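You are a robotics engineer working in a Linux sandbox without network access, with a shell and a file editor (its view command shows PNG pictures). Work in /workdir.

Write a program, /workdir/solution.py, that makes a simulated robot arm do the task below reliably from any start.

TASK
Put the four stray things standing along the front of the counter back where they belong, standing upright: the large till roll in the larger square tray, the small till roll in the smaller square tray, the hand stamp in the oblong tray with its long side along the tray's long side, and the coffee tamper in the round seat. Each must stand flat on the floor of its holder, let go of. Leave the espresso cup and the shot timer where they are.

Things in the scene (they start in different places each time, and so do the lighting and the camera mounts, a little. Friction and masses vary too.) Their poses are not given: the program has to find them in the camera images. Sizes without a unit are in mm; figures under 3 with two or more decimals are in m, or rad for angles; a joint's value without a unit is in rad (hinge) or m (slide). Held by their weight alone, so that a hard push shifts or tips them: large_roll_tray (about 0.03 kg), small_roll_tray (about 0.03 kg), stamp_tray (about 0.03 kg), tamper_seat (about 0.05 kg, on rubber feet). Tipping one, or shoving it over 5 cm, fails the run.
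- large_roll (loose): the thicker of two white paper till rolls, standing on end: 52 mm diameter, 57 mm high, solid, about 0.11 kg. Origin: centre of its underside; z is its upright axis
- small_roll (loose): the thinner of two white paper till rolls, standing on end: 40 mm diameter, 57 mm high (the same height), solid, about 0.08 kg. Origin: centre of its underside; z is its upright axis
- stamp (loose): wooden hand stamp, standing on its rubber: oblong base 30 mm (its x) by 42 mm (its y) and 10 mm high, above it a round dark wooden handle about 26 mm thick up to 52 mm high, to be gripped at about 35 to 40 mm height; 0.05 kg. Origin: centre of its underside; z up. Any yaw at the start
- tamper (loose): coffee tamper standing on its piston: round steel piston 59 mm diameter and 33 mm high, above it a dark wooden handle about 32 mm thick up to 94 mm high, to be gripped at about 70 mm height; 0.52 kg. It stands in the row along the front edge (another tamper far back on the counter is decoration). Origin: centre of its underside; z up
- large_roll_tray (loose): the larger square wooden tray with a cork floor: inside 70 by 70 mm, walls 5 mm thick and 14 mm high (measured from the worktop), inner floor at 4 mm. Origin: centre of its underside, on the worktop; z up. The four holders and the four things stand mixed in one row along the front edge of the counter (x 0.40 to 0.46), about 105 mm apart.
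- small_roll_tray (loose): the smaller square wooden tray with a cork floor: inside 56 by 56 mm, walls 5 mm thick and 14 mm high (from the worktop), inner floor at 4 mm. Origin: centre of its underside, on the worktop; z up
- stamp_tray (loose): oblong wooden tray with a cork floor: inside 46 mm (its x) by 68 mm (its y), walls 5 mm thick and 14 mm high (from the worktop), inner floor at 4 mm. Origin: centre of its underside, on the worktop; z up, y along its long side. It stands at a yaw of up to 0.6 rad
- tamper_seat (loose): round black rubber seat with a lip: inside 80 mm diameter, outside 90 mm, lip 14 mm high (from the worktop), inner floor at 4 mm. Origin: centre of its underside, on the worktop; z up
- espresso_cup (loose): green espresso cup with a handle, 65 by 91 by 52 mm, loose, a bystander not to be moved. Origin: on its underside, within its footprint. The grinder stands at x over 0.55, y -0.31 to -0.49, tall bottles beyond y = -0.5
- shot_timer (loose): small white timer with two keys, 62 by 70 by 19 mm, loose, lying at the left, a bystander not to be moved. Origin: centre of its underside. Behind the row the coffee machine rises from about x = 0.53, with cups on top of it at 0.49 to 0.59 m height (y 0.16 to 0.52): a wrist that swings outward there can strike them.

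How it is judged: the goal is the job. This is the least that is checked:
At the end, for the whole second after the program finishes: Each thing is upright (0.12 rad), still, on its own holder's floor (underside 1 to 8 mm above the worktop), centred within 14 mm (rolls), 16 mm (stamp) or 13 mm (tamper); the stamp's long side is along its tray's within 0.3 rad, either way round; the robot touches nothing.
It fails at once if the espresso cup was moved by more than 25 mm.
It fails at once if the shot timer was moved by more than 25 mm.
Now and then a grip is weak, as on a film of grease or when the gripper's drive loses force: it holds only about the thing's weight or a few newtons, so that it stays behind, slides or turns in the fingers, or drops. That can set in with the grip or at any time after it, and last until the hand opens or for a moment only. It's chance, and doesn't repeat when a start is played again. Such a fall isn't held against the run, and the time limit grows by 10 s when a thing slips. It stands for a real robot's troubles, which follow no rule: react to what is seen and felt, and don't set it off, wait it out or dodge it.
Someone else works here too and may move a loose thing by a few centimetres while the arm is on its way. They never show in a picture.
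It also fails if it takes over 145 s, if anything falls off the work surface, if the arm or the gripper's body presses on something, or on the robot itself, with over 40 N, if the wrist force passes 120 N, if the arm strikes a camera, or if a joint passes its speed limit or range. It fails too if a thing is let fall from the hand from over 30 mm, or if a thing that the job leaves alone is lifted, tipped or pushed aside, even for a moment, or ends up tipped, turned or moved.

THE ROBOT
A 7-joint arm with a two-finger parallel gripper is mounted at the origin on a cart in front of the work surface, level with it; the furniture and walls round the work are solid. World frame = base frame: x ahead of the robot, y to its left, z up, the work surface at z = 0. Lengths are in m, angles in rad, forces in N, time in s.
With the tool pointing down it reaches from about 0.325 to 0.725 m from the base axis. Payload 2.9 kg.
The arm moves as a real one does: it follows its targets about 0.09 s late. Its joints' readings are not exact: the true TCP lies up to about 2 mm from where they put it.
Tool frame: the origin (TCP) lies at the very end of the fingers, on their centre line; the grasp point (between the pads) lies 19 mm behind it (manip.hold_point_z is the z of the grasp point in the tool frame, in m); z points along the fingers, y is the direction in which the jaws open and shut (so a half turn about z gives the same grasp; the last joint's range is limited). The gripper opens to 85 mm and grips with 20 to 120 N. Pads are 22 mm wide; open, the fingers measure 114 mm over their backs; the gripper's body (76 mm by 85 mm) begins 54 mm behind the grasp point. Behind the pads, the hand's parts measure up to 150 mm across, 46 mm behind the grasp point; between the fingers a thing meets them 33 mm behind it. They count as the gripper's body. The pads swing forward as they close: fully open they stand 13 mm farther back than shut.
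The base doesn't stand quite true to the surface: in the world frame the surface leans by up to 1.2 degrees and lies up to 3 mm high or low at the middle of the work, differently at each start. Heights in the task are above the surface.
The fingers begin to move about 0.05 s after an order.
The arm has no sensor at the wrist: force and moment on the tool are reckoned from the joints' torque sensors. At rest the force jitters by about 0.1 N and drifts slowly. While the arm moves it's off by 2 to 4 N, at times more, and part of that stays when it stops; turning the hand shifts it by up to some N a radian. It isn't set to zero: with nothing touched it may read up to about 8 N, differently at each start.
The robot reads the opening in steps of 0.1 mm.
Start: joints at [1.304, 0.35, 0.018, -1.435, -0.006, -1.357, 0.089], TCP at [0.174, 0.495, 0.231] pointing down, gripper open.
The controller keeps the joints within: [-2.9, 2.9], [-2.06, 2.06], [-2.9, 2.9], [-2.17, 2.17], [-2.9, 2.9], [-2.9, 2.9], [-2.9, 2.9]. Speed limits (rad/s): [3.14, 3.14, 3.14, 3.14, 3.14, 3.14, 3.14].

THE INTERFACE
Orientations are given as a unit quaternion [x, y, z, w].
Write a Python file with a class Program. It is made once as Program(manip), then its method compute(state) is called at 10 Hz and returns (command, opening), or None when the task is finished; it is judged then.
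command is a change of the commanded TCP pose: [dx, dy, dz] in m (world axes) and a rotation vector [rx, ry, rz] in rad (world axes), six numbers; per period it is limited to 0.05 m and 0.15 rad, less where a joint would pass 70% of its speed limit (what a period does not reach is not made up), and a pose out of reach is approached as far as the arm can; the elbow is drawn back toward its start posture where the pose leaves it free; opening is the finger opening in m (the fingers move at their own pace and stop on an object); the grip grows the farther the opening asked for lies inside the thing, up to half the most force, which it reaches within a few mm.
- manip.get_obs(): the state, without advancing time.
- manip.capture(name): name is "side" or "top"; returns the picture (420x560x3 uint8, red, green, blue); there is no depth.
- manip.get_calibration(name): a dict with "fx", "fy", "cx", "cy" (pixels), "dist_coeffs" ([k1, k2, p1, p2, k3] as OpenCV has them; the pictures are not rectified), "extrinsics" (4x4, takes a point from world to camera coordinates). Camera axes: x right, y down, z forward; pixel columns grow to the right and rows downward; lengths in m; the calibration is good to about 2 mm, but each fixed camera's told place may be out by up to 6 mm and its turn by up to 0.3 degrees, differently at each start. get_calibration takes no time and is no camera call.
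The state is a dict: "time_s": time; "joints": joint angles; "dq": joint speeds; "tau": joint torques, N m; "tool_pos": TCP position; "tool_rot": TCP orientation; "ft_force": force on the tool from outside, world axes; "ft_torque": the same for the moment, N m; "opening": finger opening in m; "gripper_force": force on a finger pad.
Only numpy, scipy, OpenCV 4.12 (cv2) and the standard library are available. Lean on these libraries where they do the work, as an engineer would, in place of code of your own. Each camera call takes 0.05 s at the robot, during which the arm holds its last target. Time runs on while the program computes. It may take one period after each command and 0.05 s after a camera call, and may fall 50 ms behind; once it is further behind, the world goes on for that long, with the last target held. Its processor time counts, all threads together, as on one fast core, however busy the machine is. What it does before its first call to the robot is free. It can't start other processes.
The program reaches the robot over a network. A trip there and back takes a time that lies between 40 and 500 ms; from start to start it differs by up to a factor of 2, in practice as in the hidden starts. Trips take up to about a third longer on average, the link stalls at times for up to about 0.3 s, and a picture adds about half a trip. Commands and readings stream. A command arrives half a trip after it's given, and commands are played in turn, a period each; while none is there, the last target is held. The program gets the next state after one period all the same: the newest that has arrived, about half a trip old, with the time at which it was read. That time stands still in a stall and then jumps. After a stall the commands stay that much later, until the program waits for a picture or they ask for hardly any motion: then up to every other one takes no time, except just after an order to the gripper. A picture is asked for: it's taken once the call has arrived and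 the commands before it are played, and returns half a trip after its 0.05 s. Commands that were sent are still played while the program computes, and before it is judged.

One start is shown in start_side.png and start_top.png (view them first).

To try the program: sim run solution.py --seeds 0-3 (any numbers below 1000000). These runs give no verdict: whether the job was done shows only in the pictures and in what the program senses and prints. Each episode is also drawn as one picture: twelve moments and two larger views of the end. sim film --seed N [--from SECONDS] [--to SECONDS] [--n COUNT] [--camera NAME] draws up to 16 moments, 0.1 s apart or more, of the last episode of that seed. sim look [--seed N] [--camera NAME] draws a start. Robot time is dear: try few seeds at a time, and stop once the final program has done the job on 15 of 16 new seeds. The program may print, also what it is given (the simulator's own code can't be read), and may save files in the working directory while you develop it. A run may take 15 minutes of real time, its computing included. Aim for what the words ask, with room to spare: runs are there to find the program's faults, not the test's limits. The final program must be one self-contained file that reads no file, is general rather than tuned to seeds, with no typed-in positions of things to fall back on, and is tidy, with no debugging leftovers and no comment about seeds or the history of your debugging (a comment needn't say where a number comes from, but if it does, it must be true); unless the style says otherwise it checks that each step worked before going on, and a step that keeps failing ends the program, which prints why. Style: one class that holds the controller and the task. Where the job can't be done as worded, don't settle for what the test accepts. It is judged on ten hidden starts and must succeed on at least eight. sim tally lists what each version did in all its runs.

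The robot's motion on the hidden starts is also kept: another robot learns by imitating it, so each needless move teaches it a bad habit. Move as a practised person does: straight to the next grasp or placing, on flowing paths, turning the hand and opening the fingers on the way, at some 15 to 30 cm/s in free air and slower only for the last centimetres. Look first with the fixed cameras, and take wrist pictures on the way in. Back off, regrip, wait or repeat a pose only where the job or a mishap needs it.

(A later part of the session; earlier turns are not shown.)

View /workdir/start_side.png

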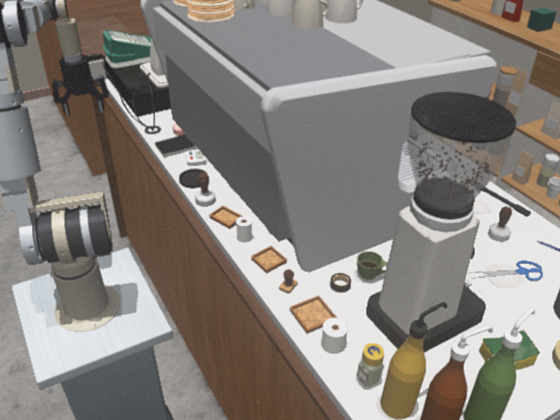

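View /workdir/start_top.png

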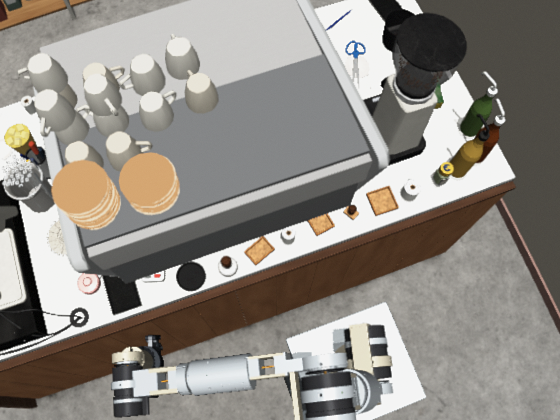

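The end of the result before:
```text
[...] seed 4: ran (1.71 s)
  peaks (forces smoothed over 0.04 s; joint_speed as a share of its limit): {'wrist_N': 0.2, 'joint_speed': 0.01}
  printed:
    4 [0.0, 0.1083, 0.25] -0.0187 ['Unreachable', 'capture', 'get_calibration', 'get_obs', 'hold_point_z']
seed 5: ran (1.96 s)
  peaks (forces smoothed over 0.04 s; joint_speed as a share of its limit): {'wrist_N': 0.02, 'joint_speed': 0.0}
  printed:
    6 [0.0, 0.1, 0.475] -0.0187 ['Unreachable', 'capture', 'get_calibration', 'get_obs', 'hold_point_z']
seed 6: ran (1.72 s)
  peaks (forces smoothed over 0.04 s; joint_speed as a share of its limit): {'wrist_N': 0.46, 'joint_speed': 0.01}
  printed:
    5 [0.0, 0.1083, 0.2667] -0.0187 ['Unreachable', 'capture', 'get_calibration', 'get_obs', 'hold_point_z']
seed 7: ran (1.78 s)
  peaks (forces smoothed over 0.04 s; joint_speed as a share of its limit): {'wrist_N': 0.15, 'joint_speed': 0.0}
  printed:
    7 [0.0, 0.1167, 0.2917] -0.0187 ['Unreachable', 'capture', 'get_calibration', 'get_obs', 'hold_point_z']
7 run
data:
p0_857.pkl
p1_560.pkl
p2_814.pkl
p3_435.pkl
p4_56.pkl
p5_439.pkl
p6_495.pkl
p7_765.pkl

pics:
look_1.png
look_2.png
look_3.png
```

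```bash
cd /workdir; cat > v.py <<'E'
import pickle,glob,numpy as np,cv2
np.set_printoptions(precision=4,suppress=True)
def proj(cal,P):
    P=np.asarray(P,float);E=cal['extrinsics'];c=P@E[:3,:3].T+E[:3,3]
    x=c[...,:2]/c[...,2:];r=(x**2).sum(-1,keepdims=True);x=x*(1+cal['dist_coeffs'][0]*r)
    return x*[cal['fx'],cal['fy']]+[cal['cx'],cal['cy']]
if __name__=='__main__':
  rows=[]
  for f in sorted(glob.glob('data/p*.pkl')):
    d=pickle.load(open(f,'rb'))
    r=[]
    for c in('side','top'):
        cal=d[c+'_cal'];E=cal['extrinsics'];print(f,c,-E[:3,:3].T@E[:3,3],cal['fx'],cal['dist_coeffs'])
        X,Y=np.meshgrid(np.arange(.56,.34,-.001),np.arange(.5,-.5,-.001),indexing='ij')
        uv=proj(cal,np.stack([X,Y,X*0+.014],-1)).astype('f4')
        r.append(cv2.remap(d[c],uv[...,0],uv[...,1],cv2.INTER_CUBIC))
    print(np.std(d['side'].astype(float)-d['side2'])/1.414)
    rows.append(np.hstack(r))
  cv2.imwrite('a.png',np.vstack(rows)[...,::-1])
E
python3 v.py
```

View /workdir/a.png

```text
data/p0_857.pkl side [-0.0647 -0.9964  0.9301] 555.1187007192103 [-0.0895  0.      0.      0.      0.    ]
data/p0_857.pkl top [-0.0168  0.2559  1.6384] 559.01634960781 [-0.1391  0.      0.      0.      0.    ]
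2.337303850672894
data/p1_560.pkl side [-0.0457 -0.9992  0.94  ] 555.1187007192103 [-0.0895  0.      0.      0.      0.    ]
data/p1_560.pkl top [-0.0372  0.233   1.6577] 559.01634960781 [-0.1391  0.      0.      0.      0.    ]
2.3960452465573603
data/p2_814.pkl side [-0.0841 -0.9939  0.9335] 555.1187007192103 [-0.0895  0.      0.      0.      0.    ]
data/p2_814.pkl top [-0.0488  0.246   1.6402] 559.01634960781 [-0.1391  0.      0.      0.      0.    ]
2.3796827734831543
data/p3_435.pkl side [-0.0314 -0.9799  0.9723] 555.1187007192103 [-0.0895  0.      0.      0.      0.    ]
data/p3_435.pkl top [0.0094 0.2653 1.6371] 559.01634960781 [-0.1391  0.      0.      0.      0.    ]
2.3051234982394364
data/p4_56.pkl side [-0.047  -0.9763  0.9759] 555.1187007192103 [-0.0895  0.      0.      0.      0.    ]
data/p4_56.pkl top [0.0037 0.2674 1.6337] 559.01634960781 [-0.1391  0.      0.      0.      0.    ]
2.38195340543113
data/p5_439.pkl side [-0.0484 -0.9944  0.9701] 555.1187007192103 [-0.0895  0.      0.      0.      0.    ]
data/p5_439.pkl top [-0.0096  0.2374  1.6671] 559.01634960781 [-0.1391  0.      0.      0.      0.    ]
2.485123359060845
data/p6_495.pkl side [-0.0361 -1.0073  0.9292] 555.1187007192103 [-0.0895  0.      0.      0.      0.    ]
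data/p6_495.pkl top [-0.0404  0.2334  1.6581] 559.01634960781 [-0.1391  0.      0.      0.      0.    ]
2.6545398293659423
data/p7_765.pkl side [-0.0718 -1.02    0.9117] 555.1187007192103 [-0.0895  0.      0.      0.      0.    ]
data/p7_765.pkl top [-0.0315  0.246   1.6251] 559.01634960781 [-0.1391  0.      0.      0.      0.    ]
2.5148405089987564
```

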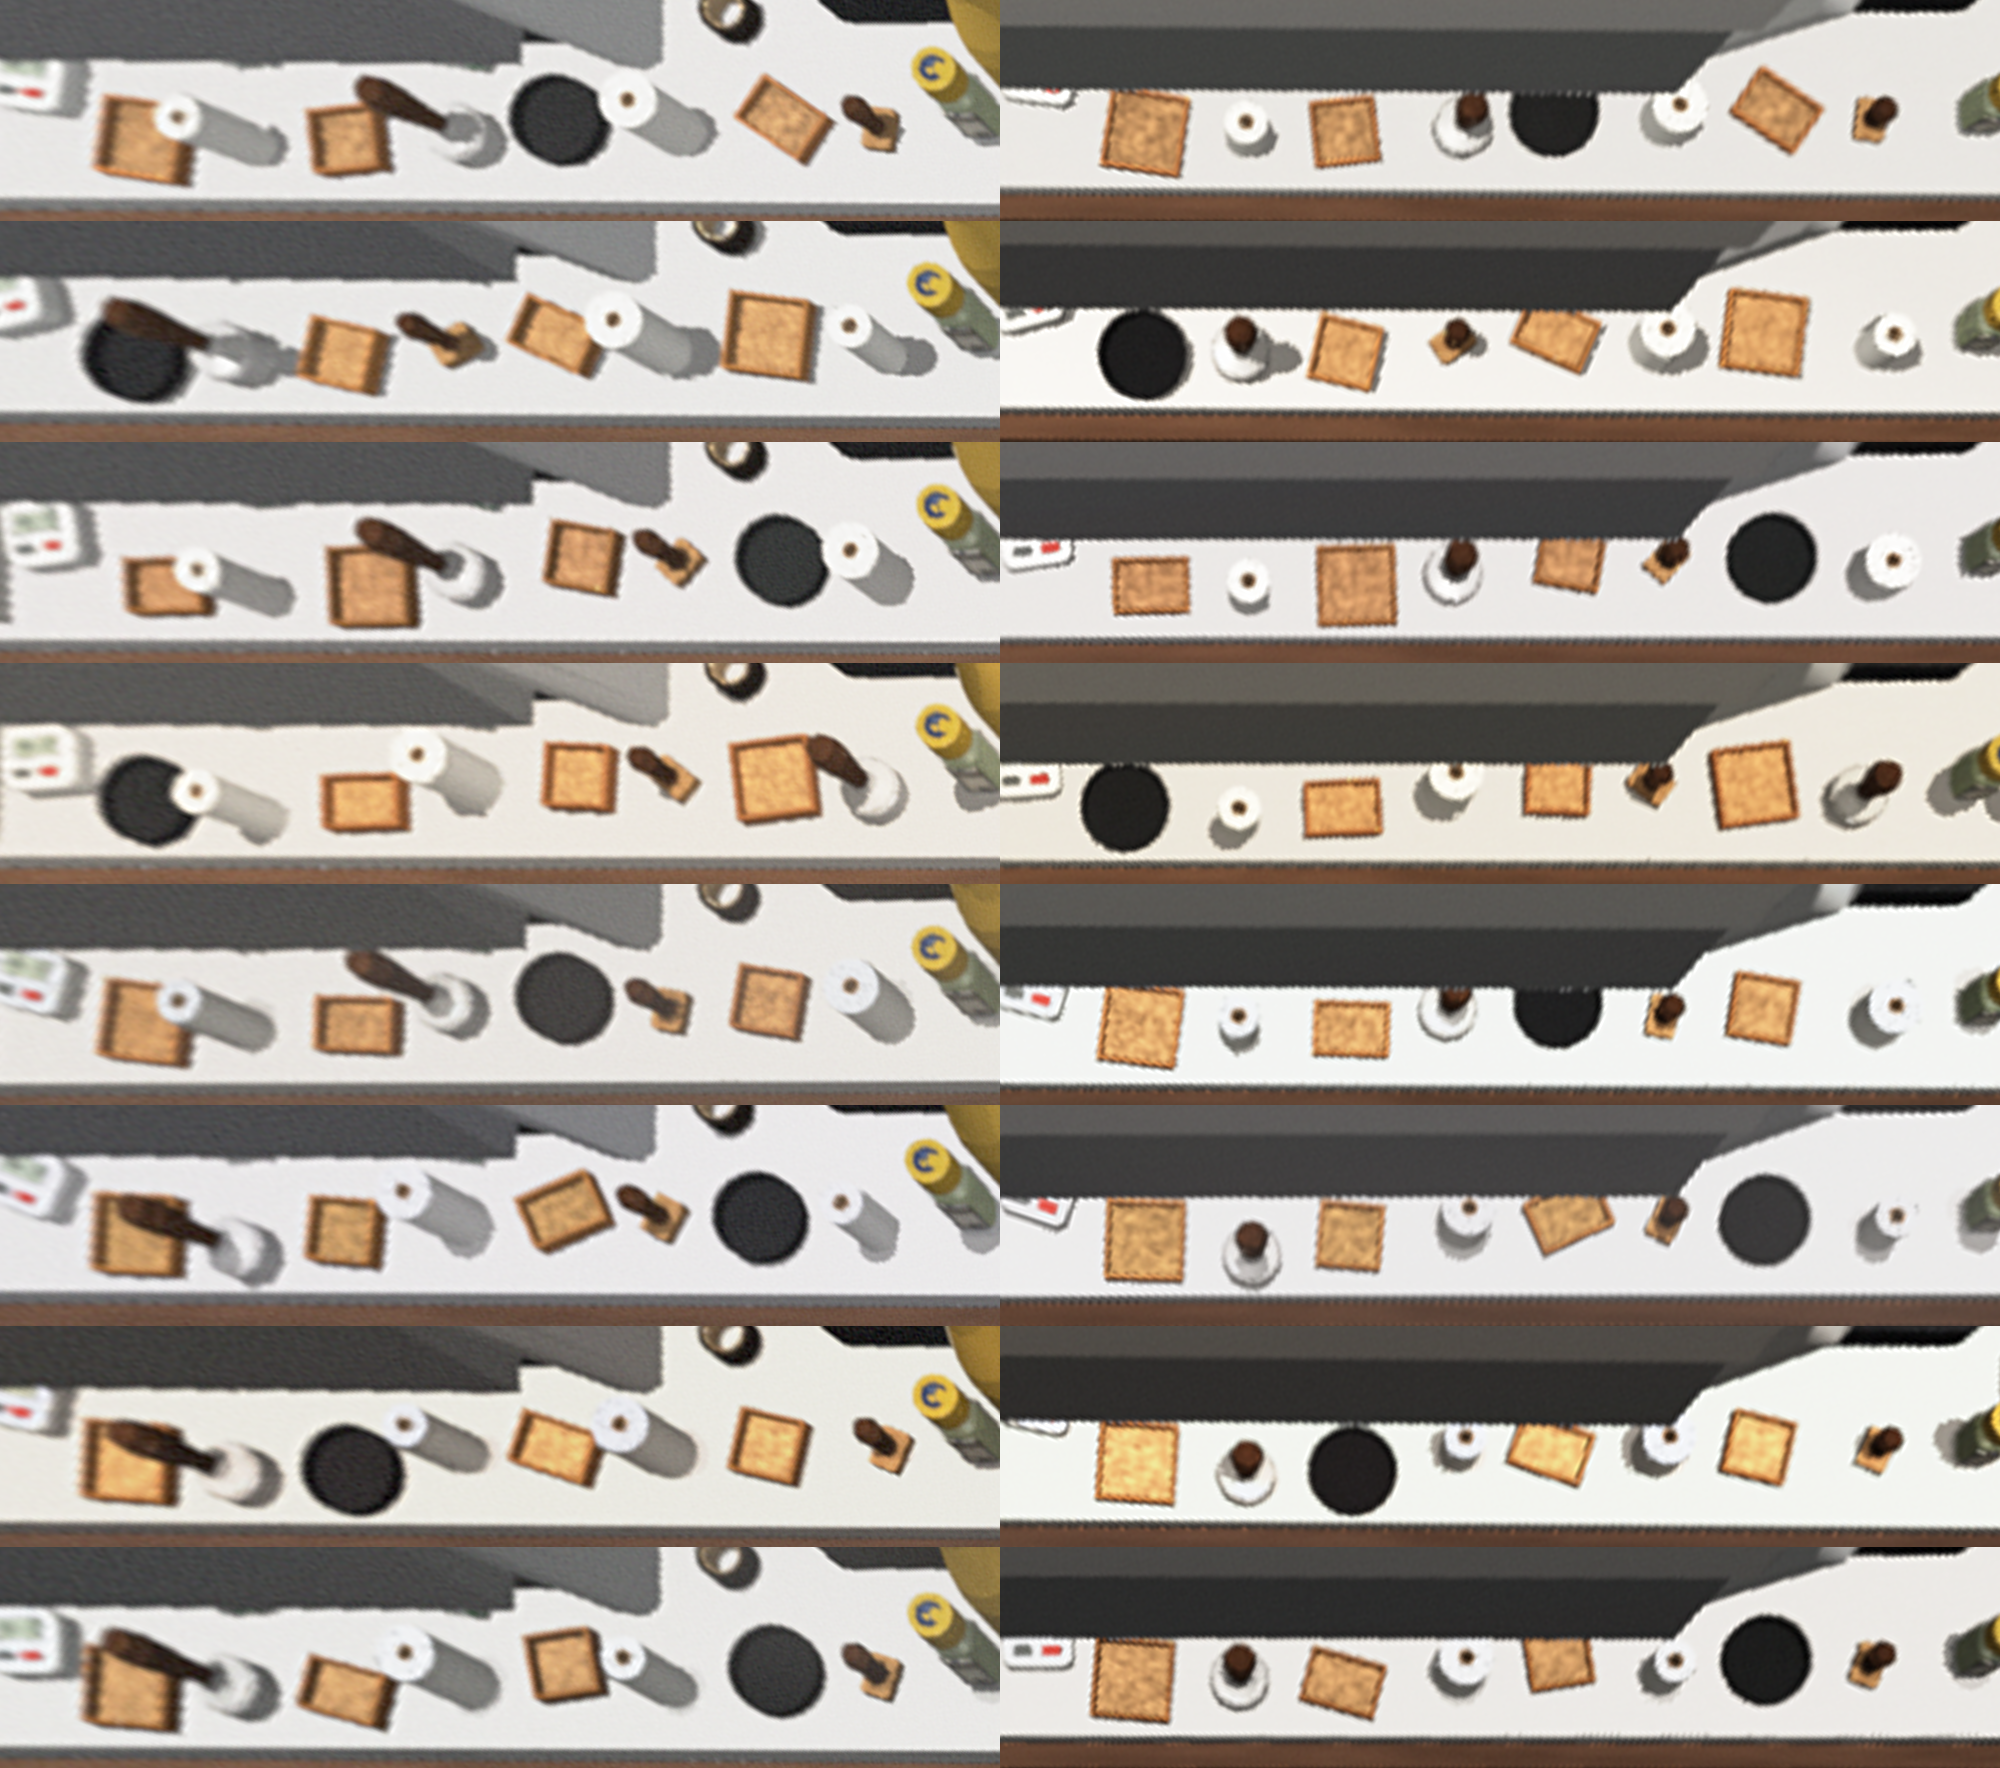

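```bash
cd /workdir; python3 -c "
import pickle,cv2,glob,numpy as np
d=pickle.load(open(glob.glob('data/p0*')[0],'rb'))
cv2.imwrite('a.png',cv2.resize(d['side'][...,::-1],None,fx=3,fy=3,interpolation=cv2.INTER_CUBIC))
cv2.imwrite('b.png',cv2.resize(d['top'][...,::-1],None,fx=3,fy=3,interpolation=cv2.INTER_CUBIC))"
```

View /workdir/a.png

View /workdir/b.png

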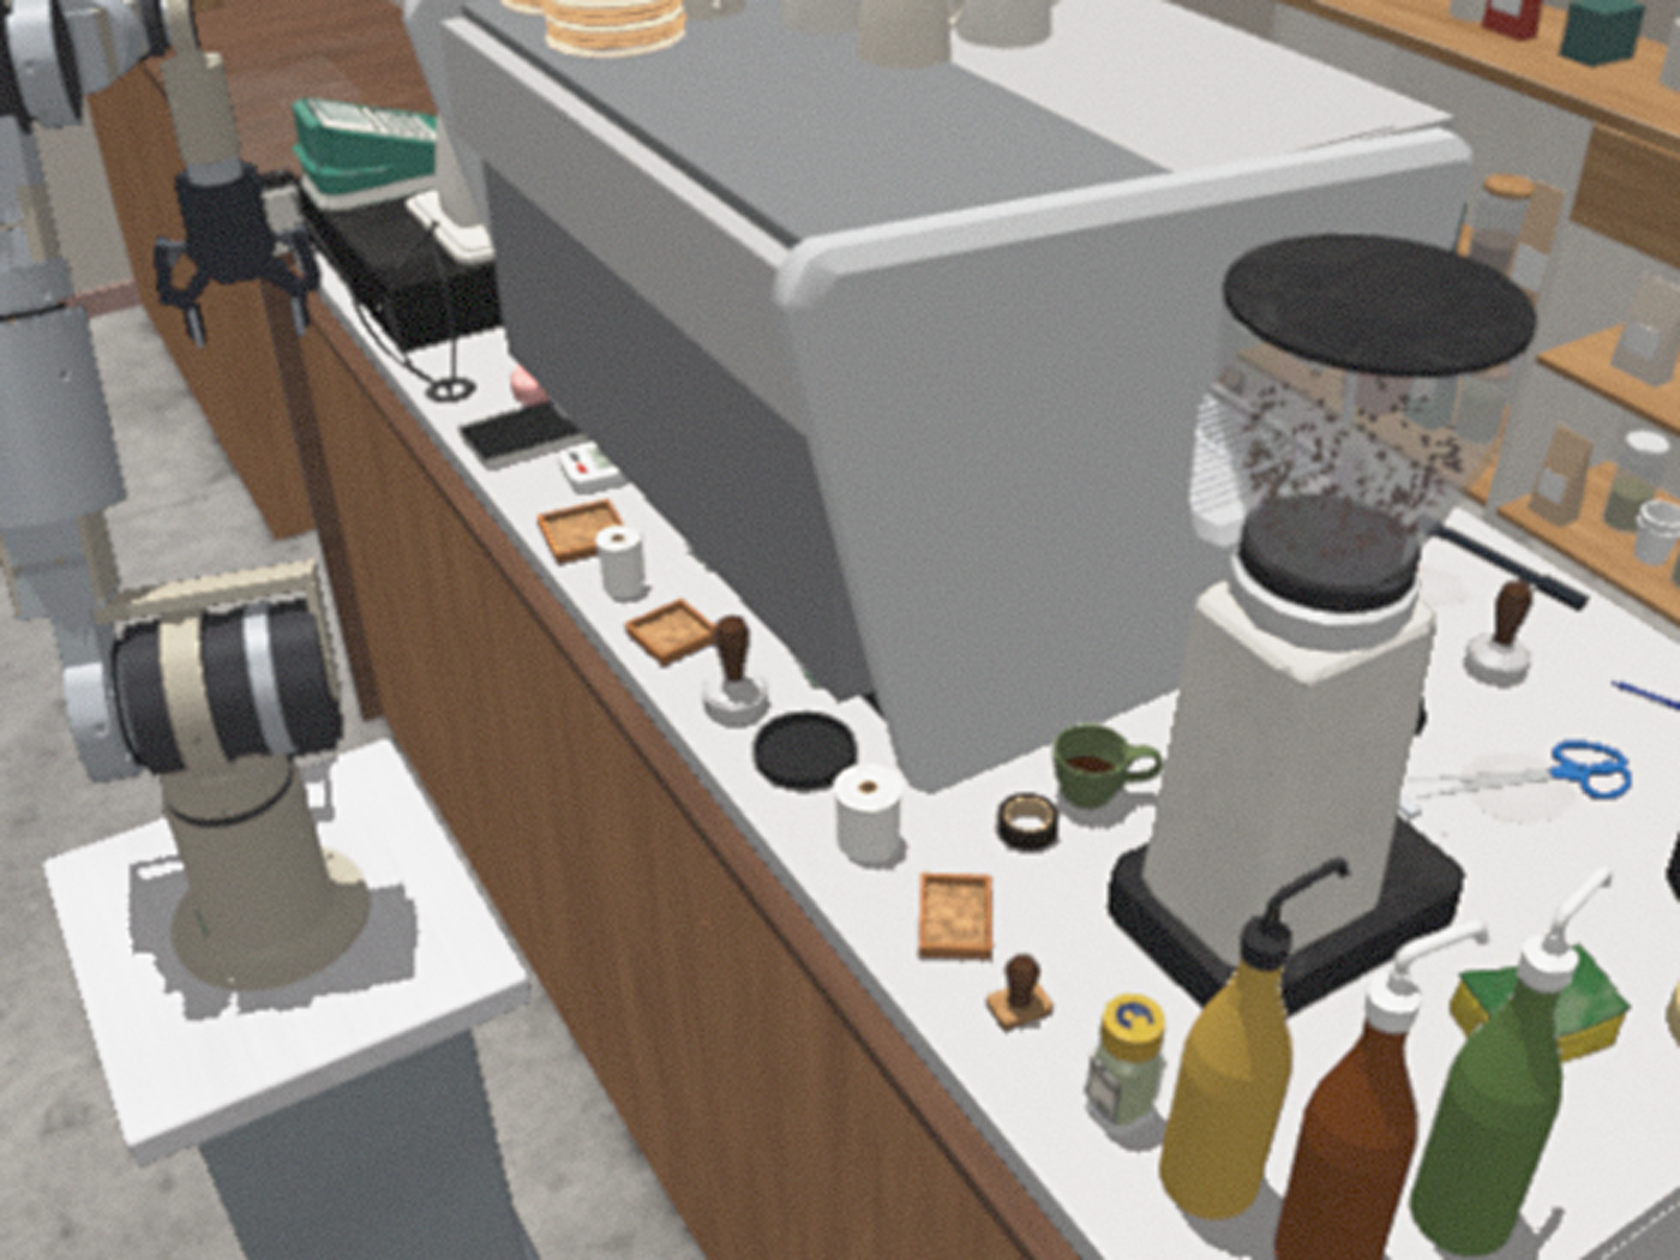

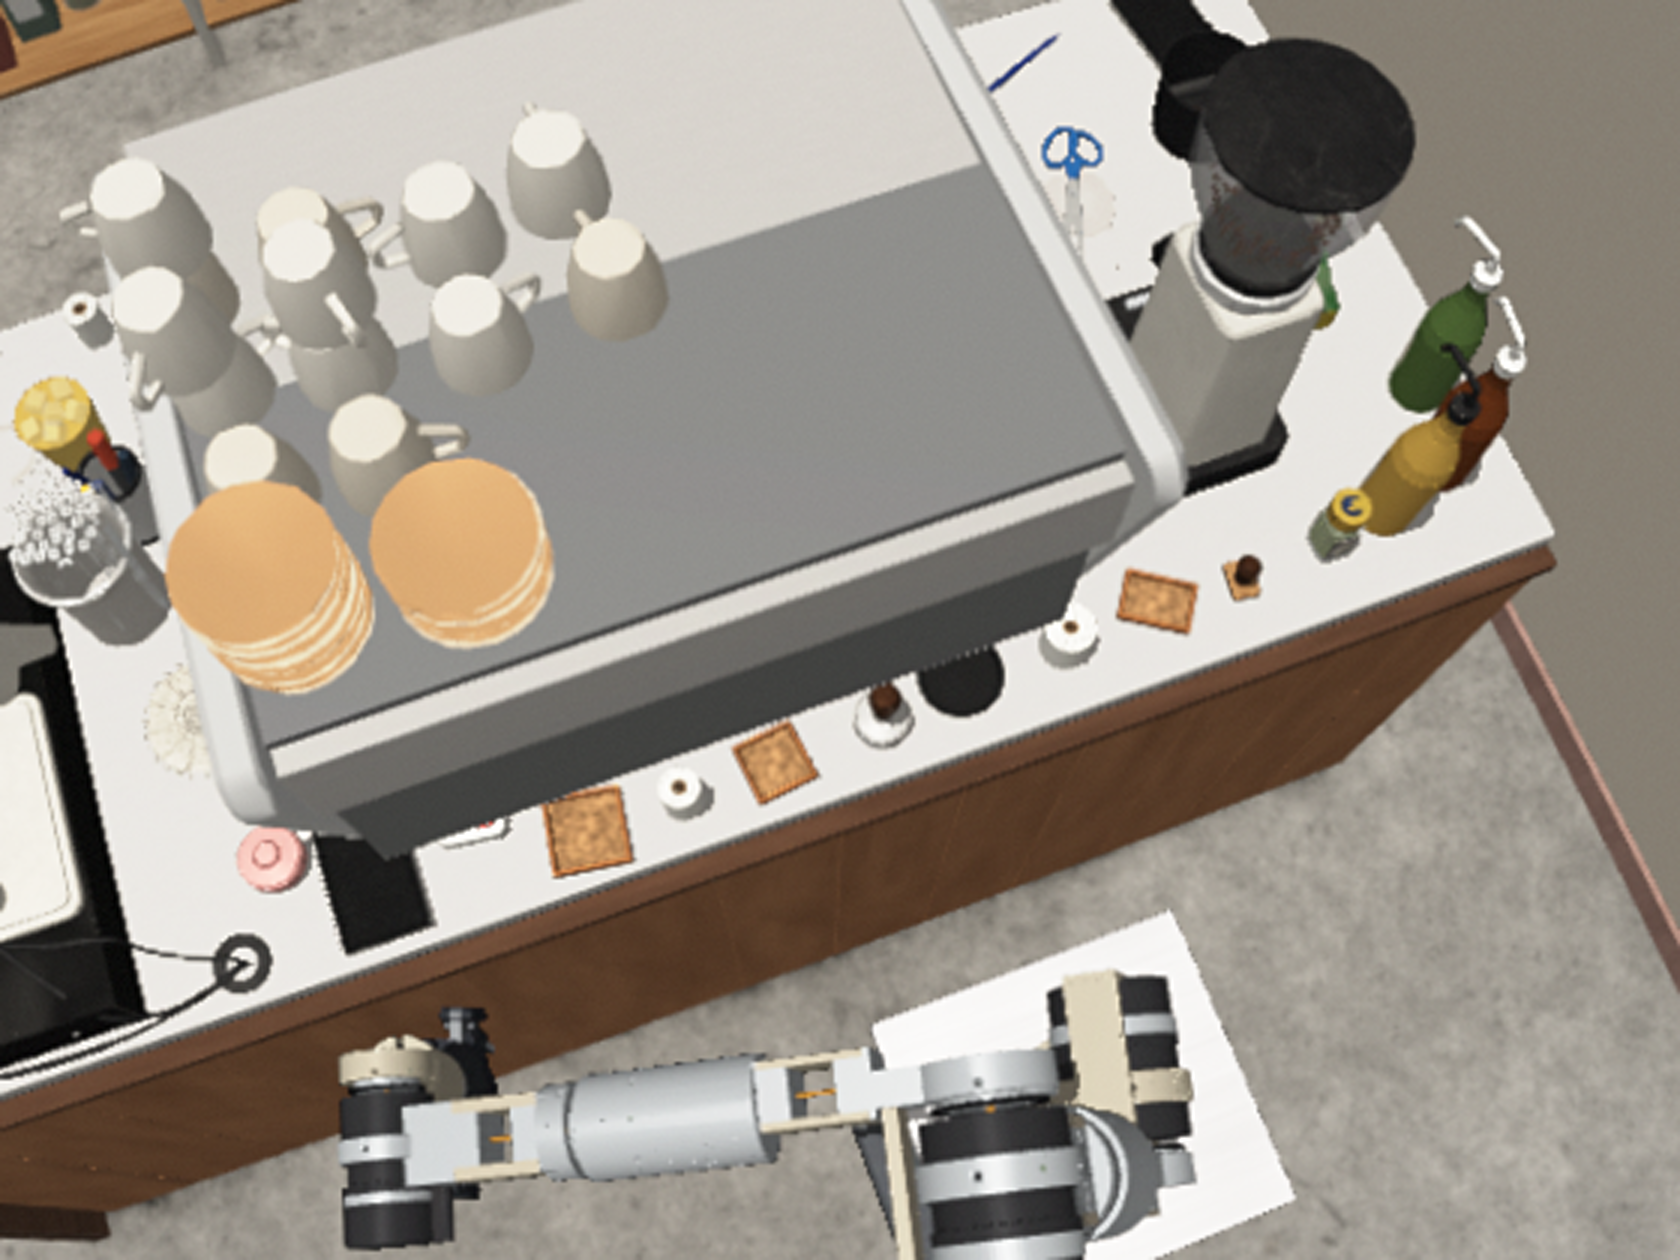

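```bash
cd /workdir; cat > tri.py <<'E'
from v import *
from scipy.optimize import least_squares
d=pickle.load(open(glob.glob('data/p0*')[0],'rb'))
def tri(a,b):
    a=(np.array(a)-1)/3;b=(np.array(b)-1)/3
    r=least_squares(lambda P:np.r_[proj(d['side_cal'],P)-a,proj(d['top_cal'],P)-b],[.4,0,.1]);return r.x,r.fun
for n,a,b in [('top front L',(447,22),(272,750)),('panel corner',(790,285),(1172,490)),('dark top L',(485,160),(340,808)),('dark bot L',(510,352),(388,857)),('dark bot R',(838,697),(1060,622)),('dark top R',(808,437),(1087,552)),('roll',(619,538),(679,787)),('roll',(867,787),(1071,627)),('stamp',(1022,968),(1248,568)),('tamper',(732,630),(885,697)),('jar',(1135,1015),(1351,505)),('hopper',(1380,303),(1305,125)),('bottle',(1265,940),(1463,408)),('cam',(280,205),(465,1025))]:
    print(n,*tri(a,b))
from scipy.spatial.transform import Rotation as R
print(R.from_quat(d['state']['tool_rot']).as_matrix(), proj(d['side_cal'],d['state']['tool_pos'])*3+1)
E
python3 tri.py
```

```text
top front L [0.4261 0.5246 0.4889] [ 4.4301 -2.1559  0.4986  3.8097]
panel corner [ 0.3878 -0.1666  0.4929] [ 0.6668 -0.363   0.0575  0.9316]
dark top L [0.4244 0.515  0.3509] [-0.7656  0.3616 -0.1016 -0.6927]
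dark bot L [0.4316 0.5282 0.1387] [ 1.0899 -0.4987  0.1722  1.0403]
dark bot R [ 0.4283 -0.1403  0.132 ] [ 0.317  -0.1586  0.0534  0.4429]
dark top R [ 0.4145 -0.1282  0.3567] [-0.7585  0.3981 -0.0901 -1.0369]
roll [0.4219 0.2547 0.0607] [ 0.9691 -0.4518  0.1754  1.0756]
roll [ 0.4385 -0.1674  0.0568] [ 1.0164 -0.506   0.1813  1.4507]
stamp [ 0.4395 -0.3713  0.0394] [ 0.5156 -0.263   0.0888  0.846 ]
tamper [0.4297 0.0378 0.0841] [ 0.8458 -0.4093  0.1514  1.0584]
jar [ 0.4477 -0.4803  0.0929] [ 0.7376 -0.388   0.0992  1.3186]
hopper [ 0.6421 -0.4054  0.511 ] [ 0.8391 -0.575  -0.207   1.4847]
bottle [ 0.4574 -0.5635  0.2335] [ 0.7605 -0.4236  0.0259  1.4907]
cam [0.2179 0.4664 0.3732] [ 0.8119 -0.3275  0.1601  0.7218]
[[ 0.3325  0.9431 -0.006 ]
 [ 0.9431 -0.3325  0.003 ]
 [ 0.0008 -0.0067 -1.    ]] [257.5588 347.6883]
```

```bash
cd /workdir; cat > probe2.py <<'E'
import numpy as np, pickle
from scipy.spatial.transform import Rotation as R
np.set_printoptions(precision=3,suppress=True)
def down(yaw): return R.from_euler('z',yaw)*R.from_matrix([[1,0,0],[0,-1,0],[0,0,-1]])
class Program:
    def __init__(s,m):
        s.m=m; s.g=None; s.log=[]; s.pics=[]
    def compute(s,st):
        s.st=st; s.log.append(st)
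        if s.g is None:
            s.p=st['tool_pos'].copy(); s.r=R.from_quat(st['tool_rot']); s.g=s.run(); s.o=.085
        c=next(s.g,None)
        if c is None: pickle.dump((s.log,s.pics),open('/workdir/data/m1.pkl','wb'))
        return c
    def go(s,p,r,v,guard=None):
        p=np.array(p);n=int(max(np.linalg.norm(p-s.p)/v*10,(r*s.r.inv()).magnitude()/.08))+1
        dp=(p-s.p)/n;dr=(r*s.r.inv()).as_rotvec()/n
        f0=s.st['ft_force'].copy()
        for i in range(n):
            if guard and np.linalg.norm(s.st['ft_force']-f0)>guard:
                print('contact',s.st['tool_pos'],s.st['ft_force']-f0,s.st['ft_torque']);return
            s.p=s.p+dp;s.r=R.from_rotvec(dr)*s.r
            yield np.r_[dp,dr],s.o
    def pic(s):
        for i in range(4): yield np.zeros(6),s.o
        d={c:s.m.capture(c) for c in('side','top')};d.update({c+'_cal':s.m.get_calibration(c) for c in('side','top')});d['state']=s.m.get_obs();s.pics.append(d)
        print(d['state']['tool_pos'],s.p,d['state']['joints'],d['state']['ft_force'])
    def run(s):
        yield from s.pic()
        yield from s.go([.31,.2,.16],down(0),.2)
        yield from s.pic()
        yield from s.go([.46,.2,.16],down(0),.025,7)
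        yield from s.pic()
        yield from s.go([.31,.2,.16],down(0),.1)
E
sim run probe2.py --seeds 0-0 --film; ls pics
```

```text
seed 0: ran (13.19 s)
  peaks (forces smoothed over 0.04 s; joint_speed as a share of its limit): {'wrist_N': 3.75, 'joint_speed': 0.14}
  printed:
    [0.172 0.497 0.231] [0.172 0.497 0.231] [ 1.302  0.35   0.022 -1.435 -0.001 -1.356  0.091] [ 1.213  0.957 -1.912]
    [0.312 0.199 0.16 ] [0.31 0.2  0.16] [ 1.007  0.126 -0.336 -1.932  0.043 -1.096  0.652] [ 5.342 -1.993 -2.435]
    [0.463 0.199 0.16 ] [0.46 0.2  0.16] [ 0.551  0.372 -0.071 -1.603  0.022 -1.171  0.475] [ 3.83  -3.368 -2.011]
seed 0 drawn, picture: /workdir/pics/film_9_0.png
1 run
film_9_0.png
look_1.png
look_2.png
look_3.png
```

View /workdir/pics/film_9_0.png

```bash
cd /workdir; python3 -c "
import pickle,cv2,glob,numpy as np
l,p=pickle.load(open('data/m1.pkl','rb'))
cv2.imwrite('a.png',cv2.resize(np.vstack([np.hstack([d['side'],d['top']]) for d in p[1:]])[...,::-1],None,fx=1.7,fy=1.7,interpolation=cv2.INTER_CUBIC))"
```

View /workdir/a.png

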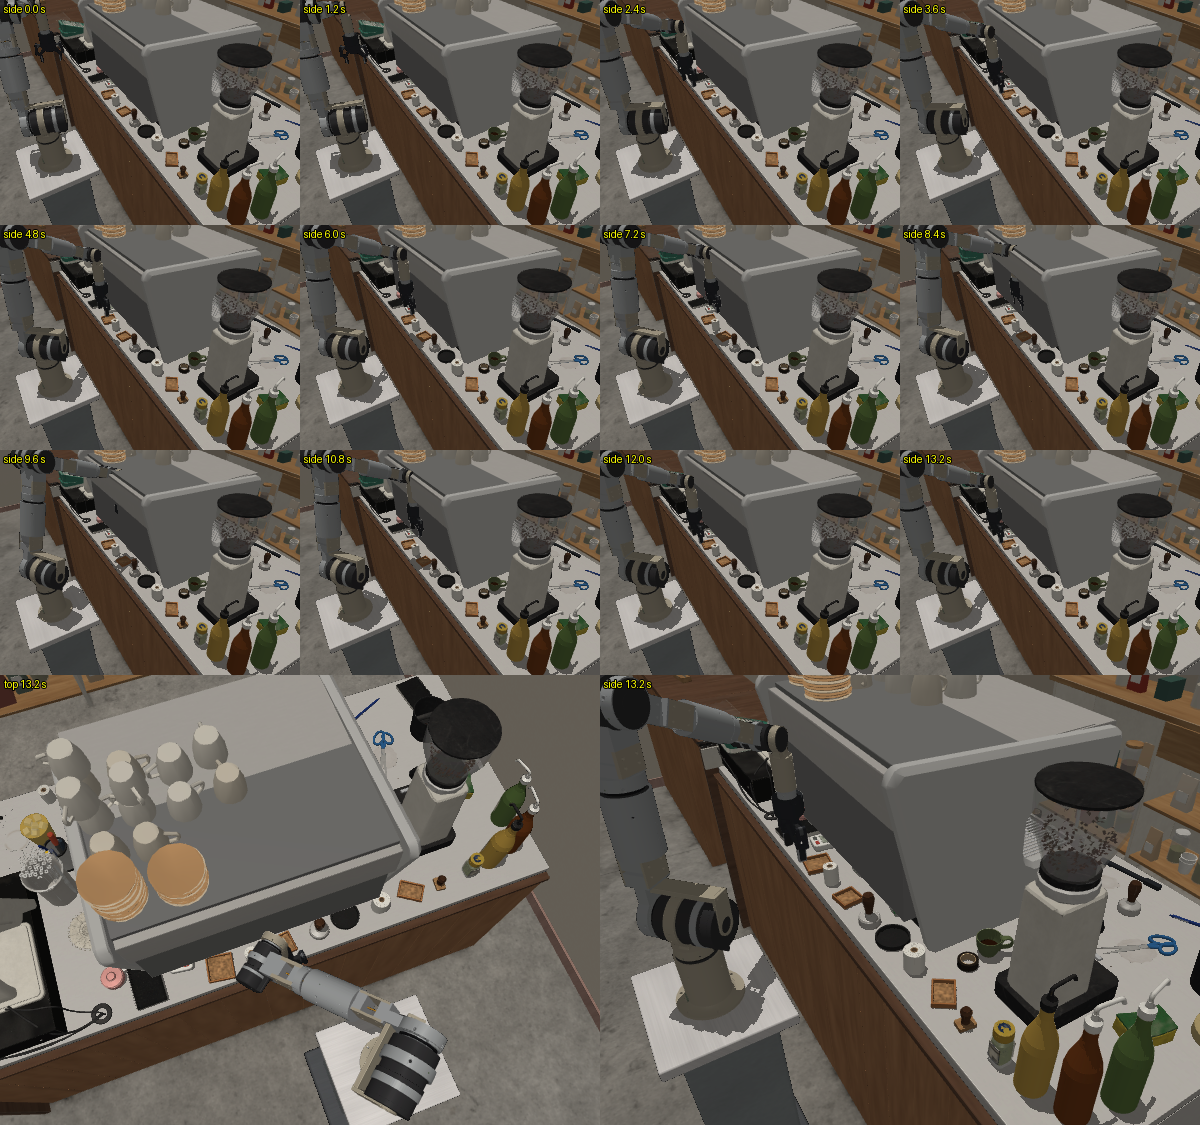

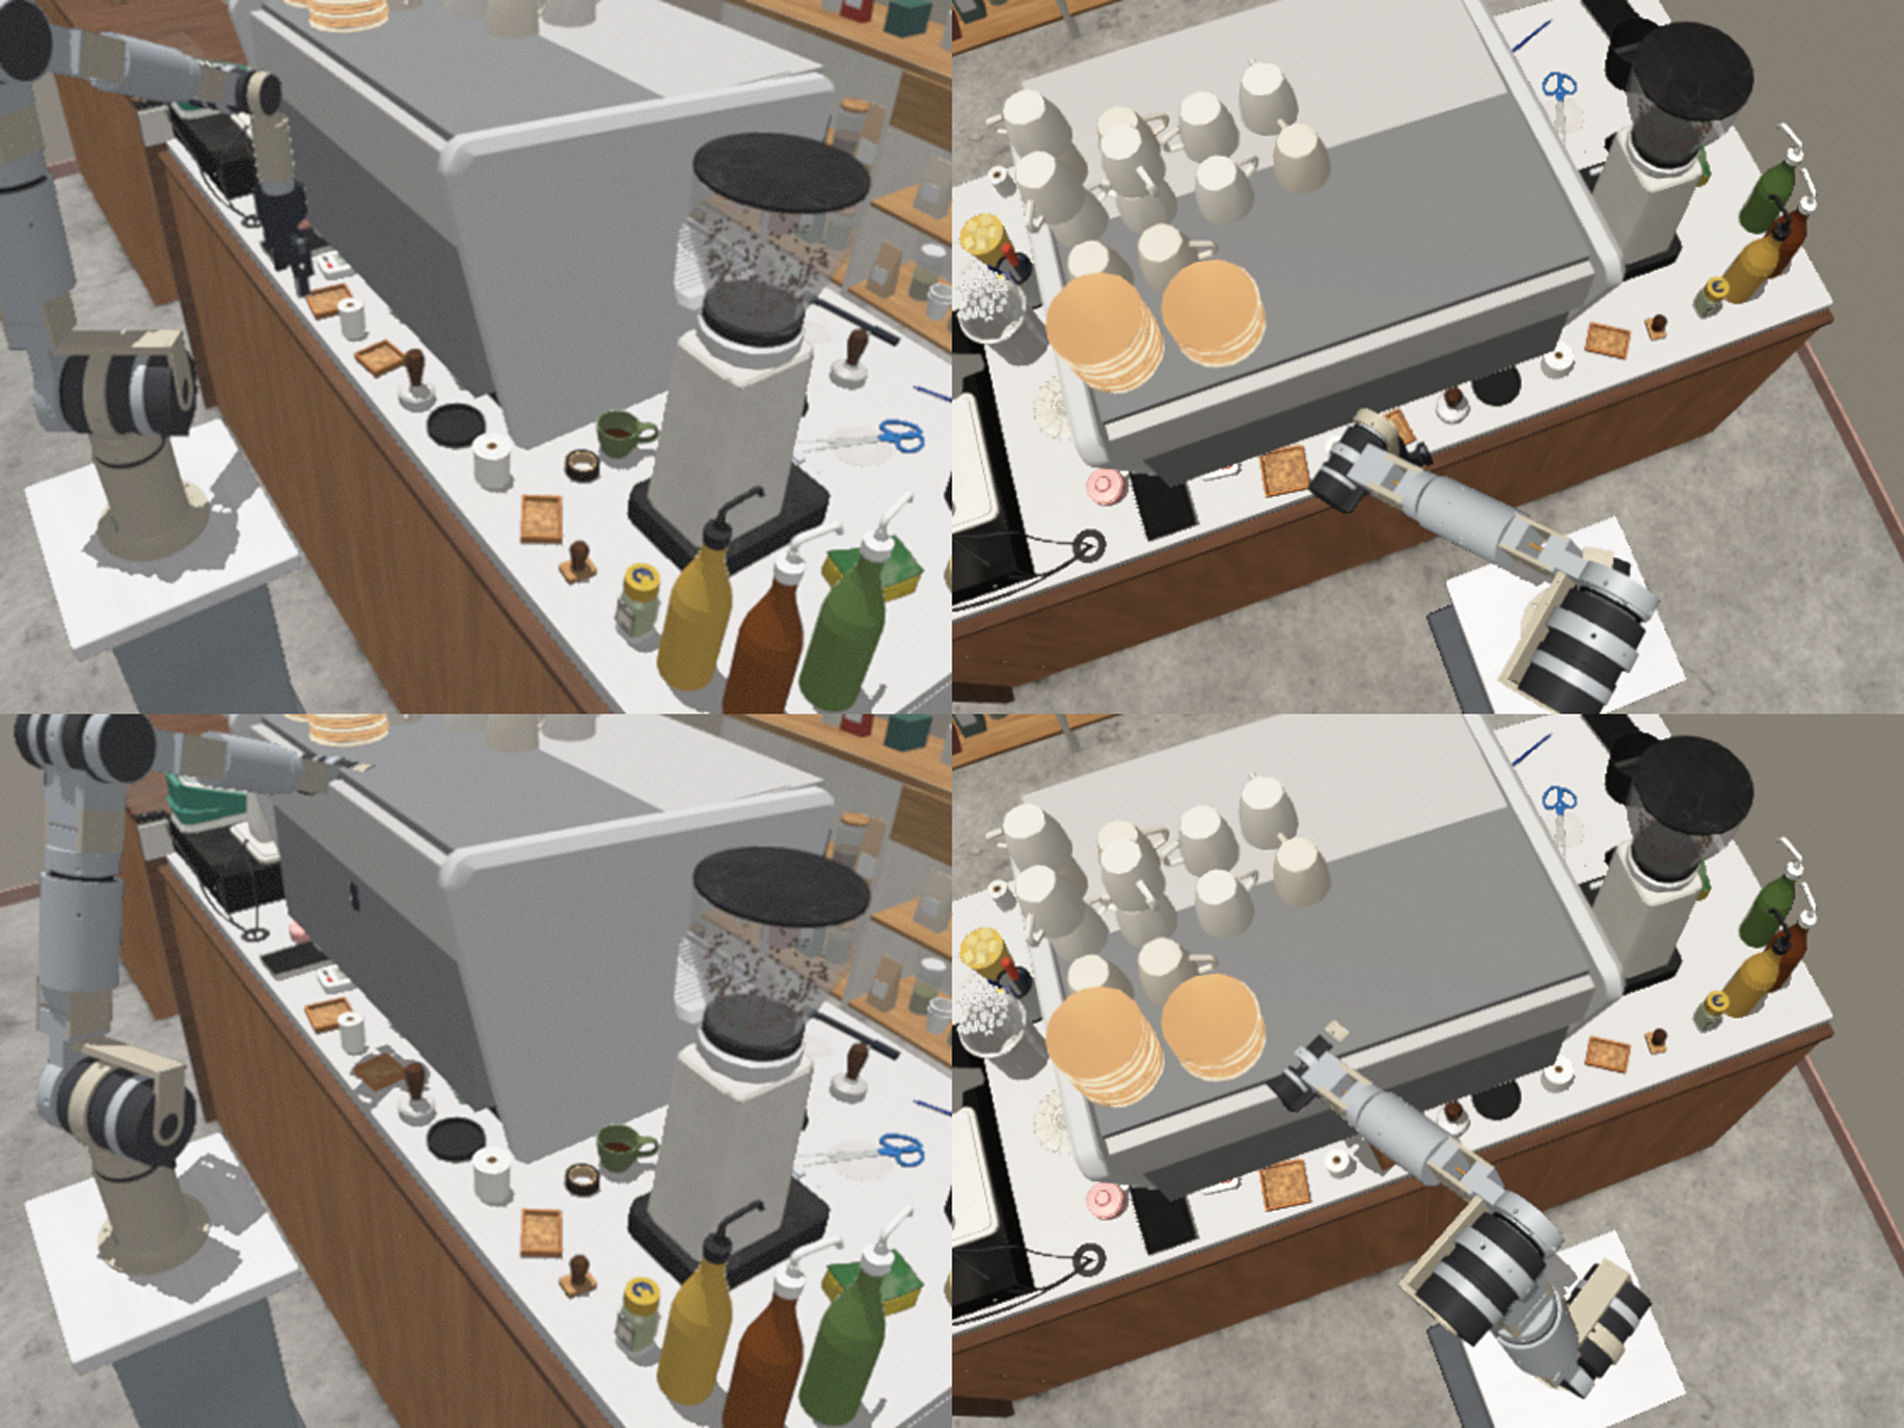

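```bash
cd /workdir; cat > z.py <<'E'
from v import *
l,p=pickle.load(open('data/m1.pkl','rb'))
for s in l[::3]: print(round(s['time_s'],2),s['tool_pos'],s['ft_force'])
T=[]
for f,P in [('p3',(.43,-.37)),('p0',(.44,-.37)),('p2',(.44,-.37)),('p6',(.44,-.37)),('p2',(.43,.04)),('p6',(.42,.26)),('p3',(.44,-.27)),('p2',(.44,-.27))]:
    d=pickle.load(open(glob.glob('data/'+f+'*')[0],'rb'));u,v=proj(d['side_cal'],[*P,.04]).astype(int)
    im=((d['side'].astype(int)+d['side2'])//2).astype('u1')
    T.append(cv2.resize(im[v-30:v+30,u-30:u+30],None,fx=8,fy=8,interpolation=cv2.INTER_LANCZOS4))
cv2.imwrite('a.png',np.vstack([np.hstack(T[:4]),np.hstack(T[4:])])[...,::-1])
E
python3 z.py
```

View /workdir/a.png

```text
0.0 [0.1717 0.4967 0.2308] [ 1.2643  1.1852 -1.9058]
0.25 [0.1717 0.4967 0.2308] [ 1.2152  0.995  -1.9575]
1.0 [0.1722 0.4962 0.2314] [ 1.6167  4.0071 -2.0199]
1.31 [0.1961 0.4474 0.2218] [ 0.5926  2.2418 -2.076 ]
1.62 [0.2218 0.3939 0.2091] [ 3.0493  1.2205 -2.0195]
1.91 [0.2463 0.3432 0.1971] [ 3.3509  0.5344 -2.6799]
2.22 [0.2721 0.2893 0.184 ] [ 2.1894 -0.0933 -2.6618]
2.51 [0.2963 0.2346 0.1695] [ 4.0117 -1.7583 -2.6609]
2.81 [0.3149 0.1942 0.1611] [ 1.8523  1.7819 -4.9542]
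3.52 [0.3122 0.1989 0.1603] [ 4.3945 -1.4052 -2.3813]
3.83 [0.3199 0.1977 0.1606] [ 3.9918 -2.6391 -2.7088]
4.12 [0.3278 0.1982 0.1605] [ 3.6881 -2.1736 -2.2916]
4.43 [0.3351 0.1985 0.1605] [ 3.5416 -1.8532 -3.3407]
4.73 [0.3426 0.1986 0.1605] [ 3.2929 -2.2199 -2.2367]
5.03 [0.3499 0.1986 0.1605] [ 2.9811 -2.2872 -2.8666]
5.33 [0.3573 0.1987 0.1605] [ 3.4341 -2.2777 -3.1181]
5.62 [0.3645 0.1988 0.1605] [ 3.1179 -2.3887 -2.4082]
5.92 [0.3721 0.199  0.1604] [ 4.0842 -2.6015 -2.6385]
6.22 [0.3795 0.1992 0.1604] [ 3.9294 -2.4687 -3.1238]
6.53 [0.3875 0.1987 0.1605] [ 3.7192 -2.4087 -2.3145]
6.83 [0.3948 0.1987 0.1605] [ 3.0894 -1.668  -3.031 ]
7.12 [0.4021 0.1987 0.1605] [ 2.8846 -1.4725 -1.9601]
7.43 [0.4098 0.1986 0.1605] [ 4.1259 -2.9096 -2.9256]
7.73 [0.4173 0.1986 0.1605] [ 4.5863 -1.2985 -3.1752]
8.03 [0.4246 0.1987 0.1605] [ 4.1204 -1.9365 -2.3036]
8.32 [0.4321 0.1986 0.1605] [ 3.2862 -2.877  -1.1848]
8.62 [0.4394 0.1986 0.1605] [ 3.6501 -2.7658 -2.4497]
8.93 [0.4473 0.1986 0.1605] [ 3.3415 -2.2207 -2.2574]
9.22 [0.4544 0.1986 0.1605] [ 3.1264 -2.8032 -1.9849]
9.53 [0.462  0.1986 0.1604] [ 4.326  -2.7153 -2.8773]
10.28 [0.4627 0.1989 0.1603] [ 3.8222 -3.4479 -1.9989]
10.57 [0.4438 0.1964 0.1601] [ 5.3835 -2.6043 -2.097 ]
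10.88 [0.4136 0.2005 0.1607] [ 4.5156 -1.7922 -2.1114]
11.18 [0.3861 0.199  0.1607] [ 4.6812 -2.5615 -2.8031]
11.47 [0.359  0.1984 0.1607] [ 5.304  -2.0827 -3.4803]
11.77 [0.332  0.1976 0.1607] [ 5.2864 -2.5343 -2.4943]
```

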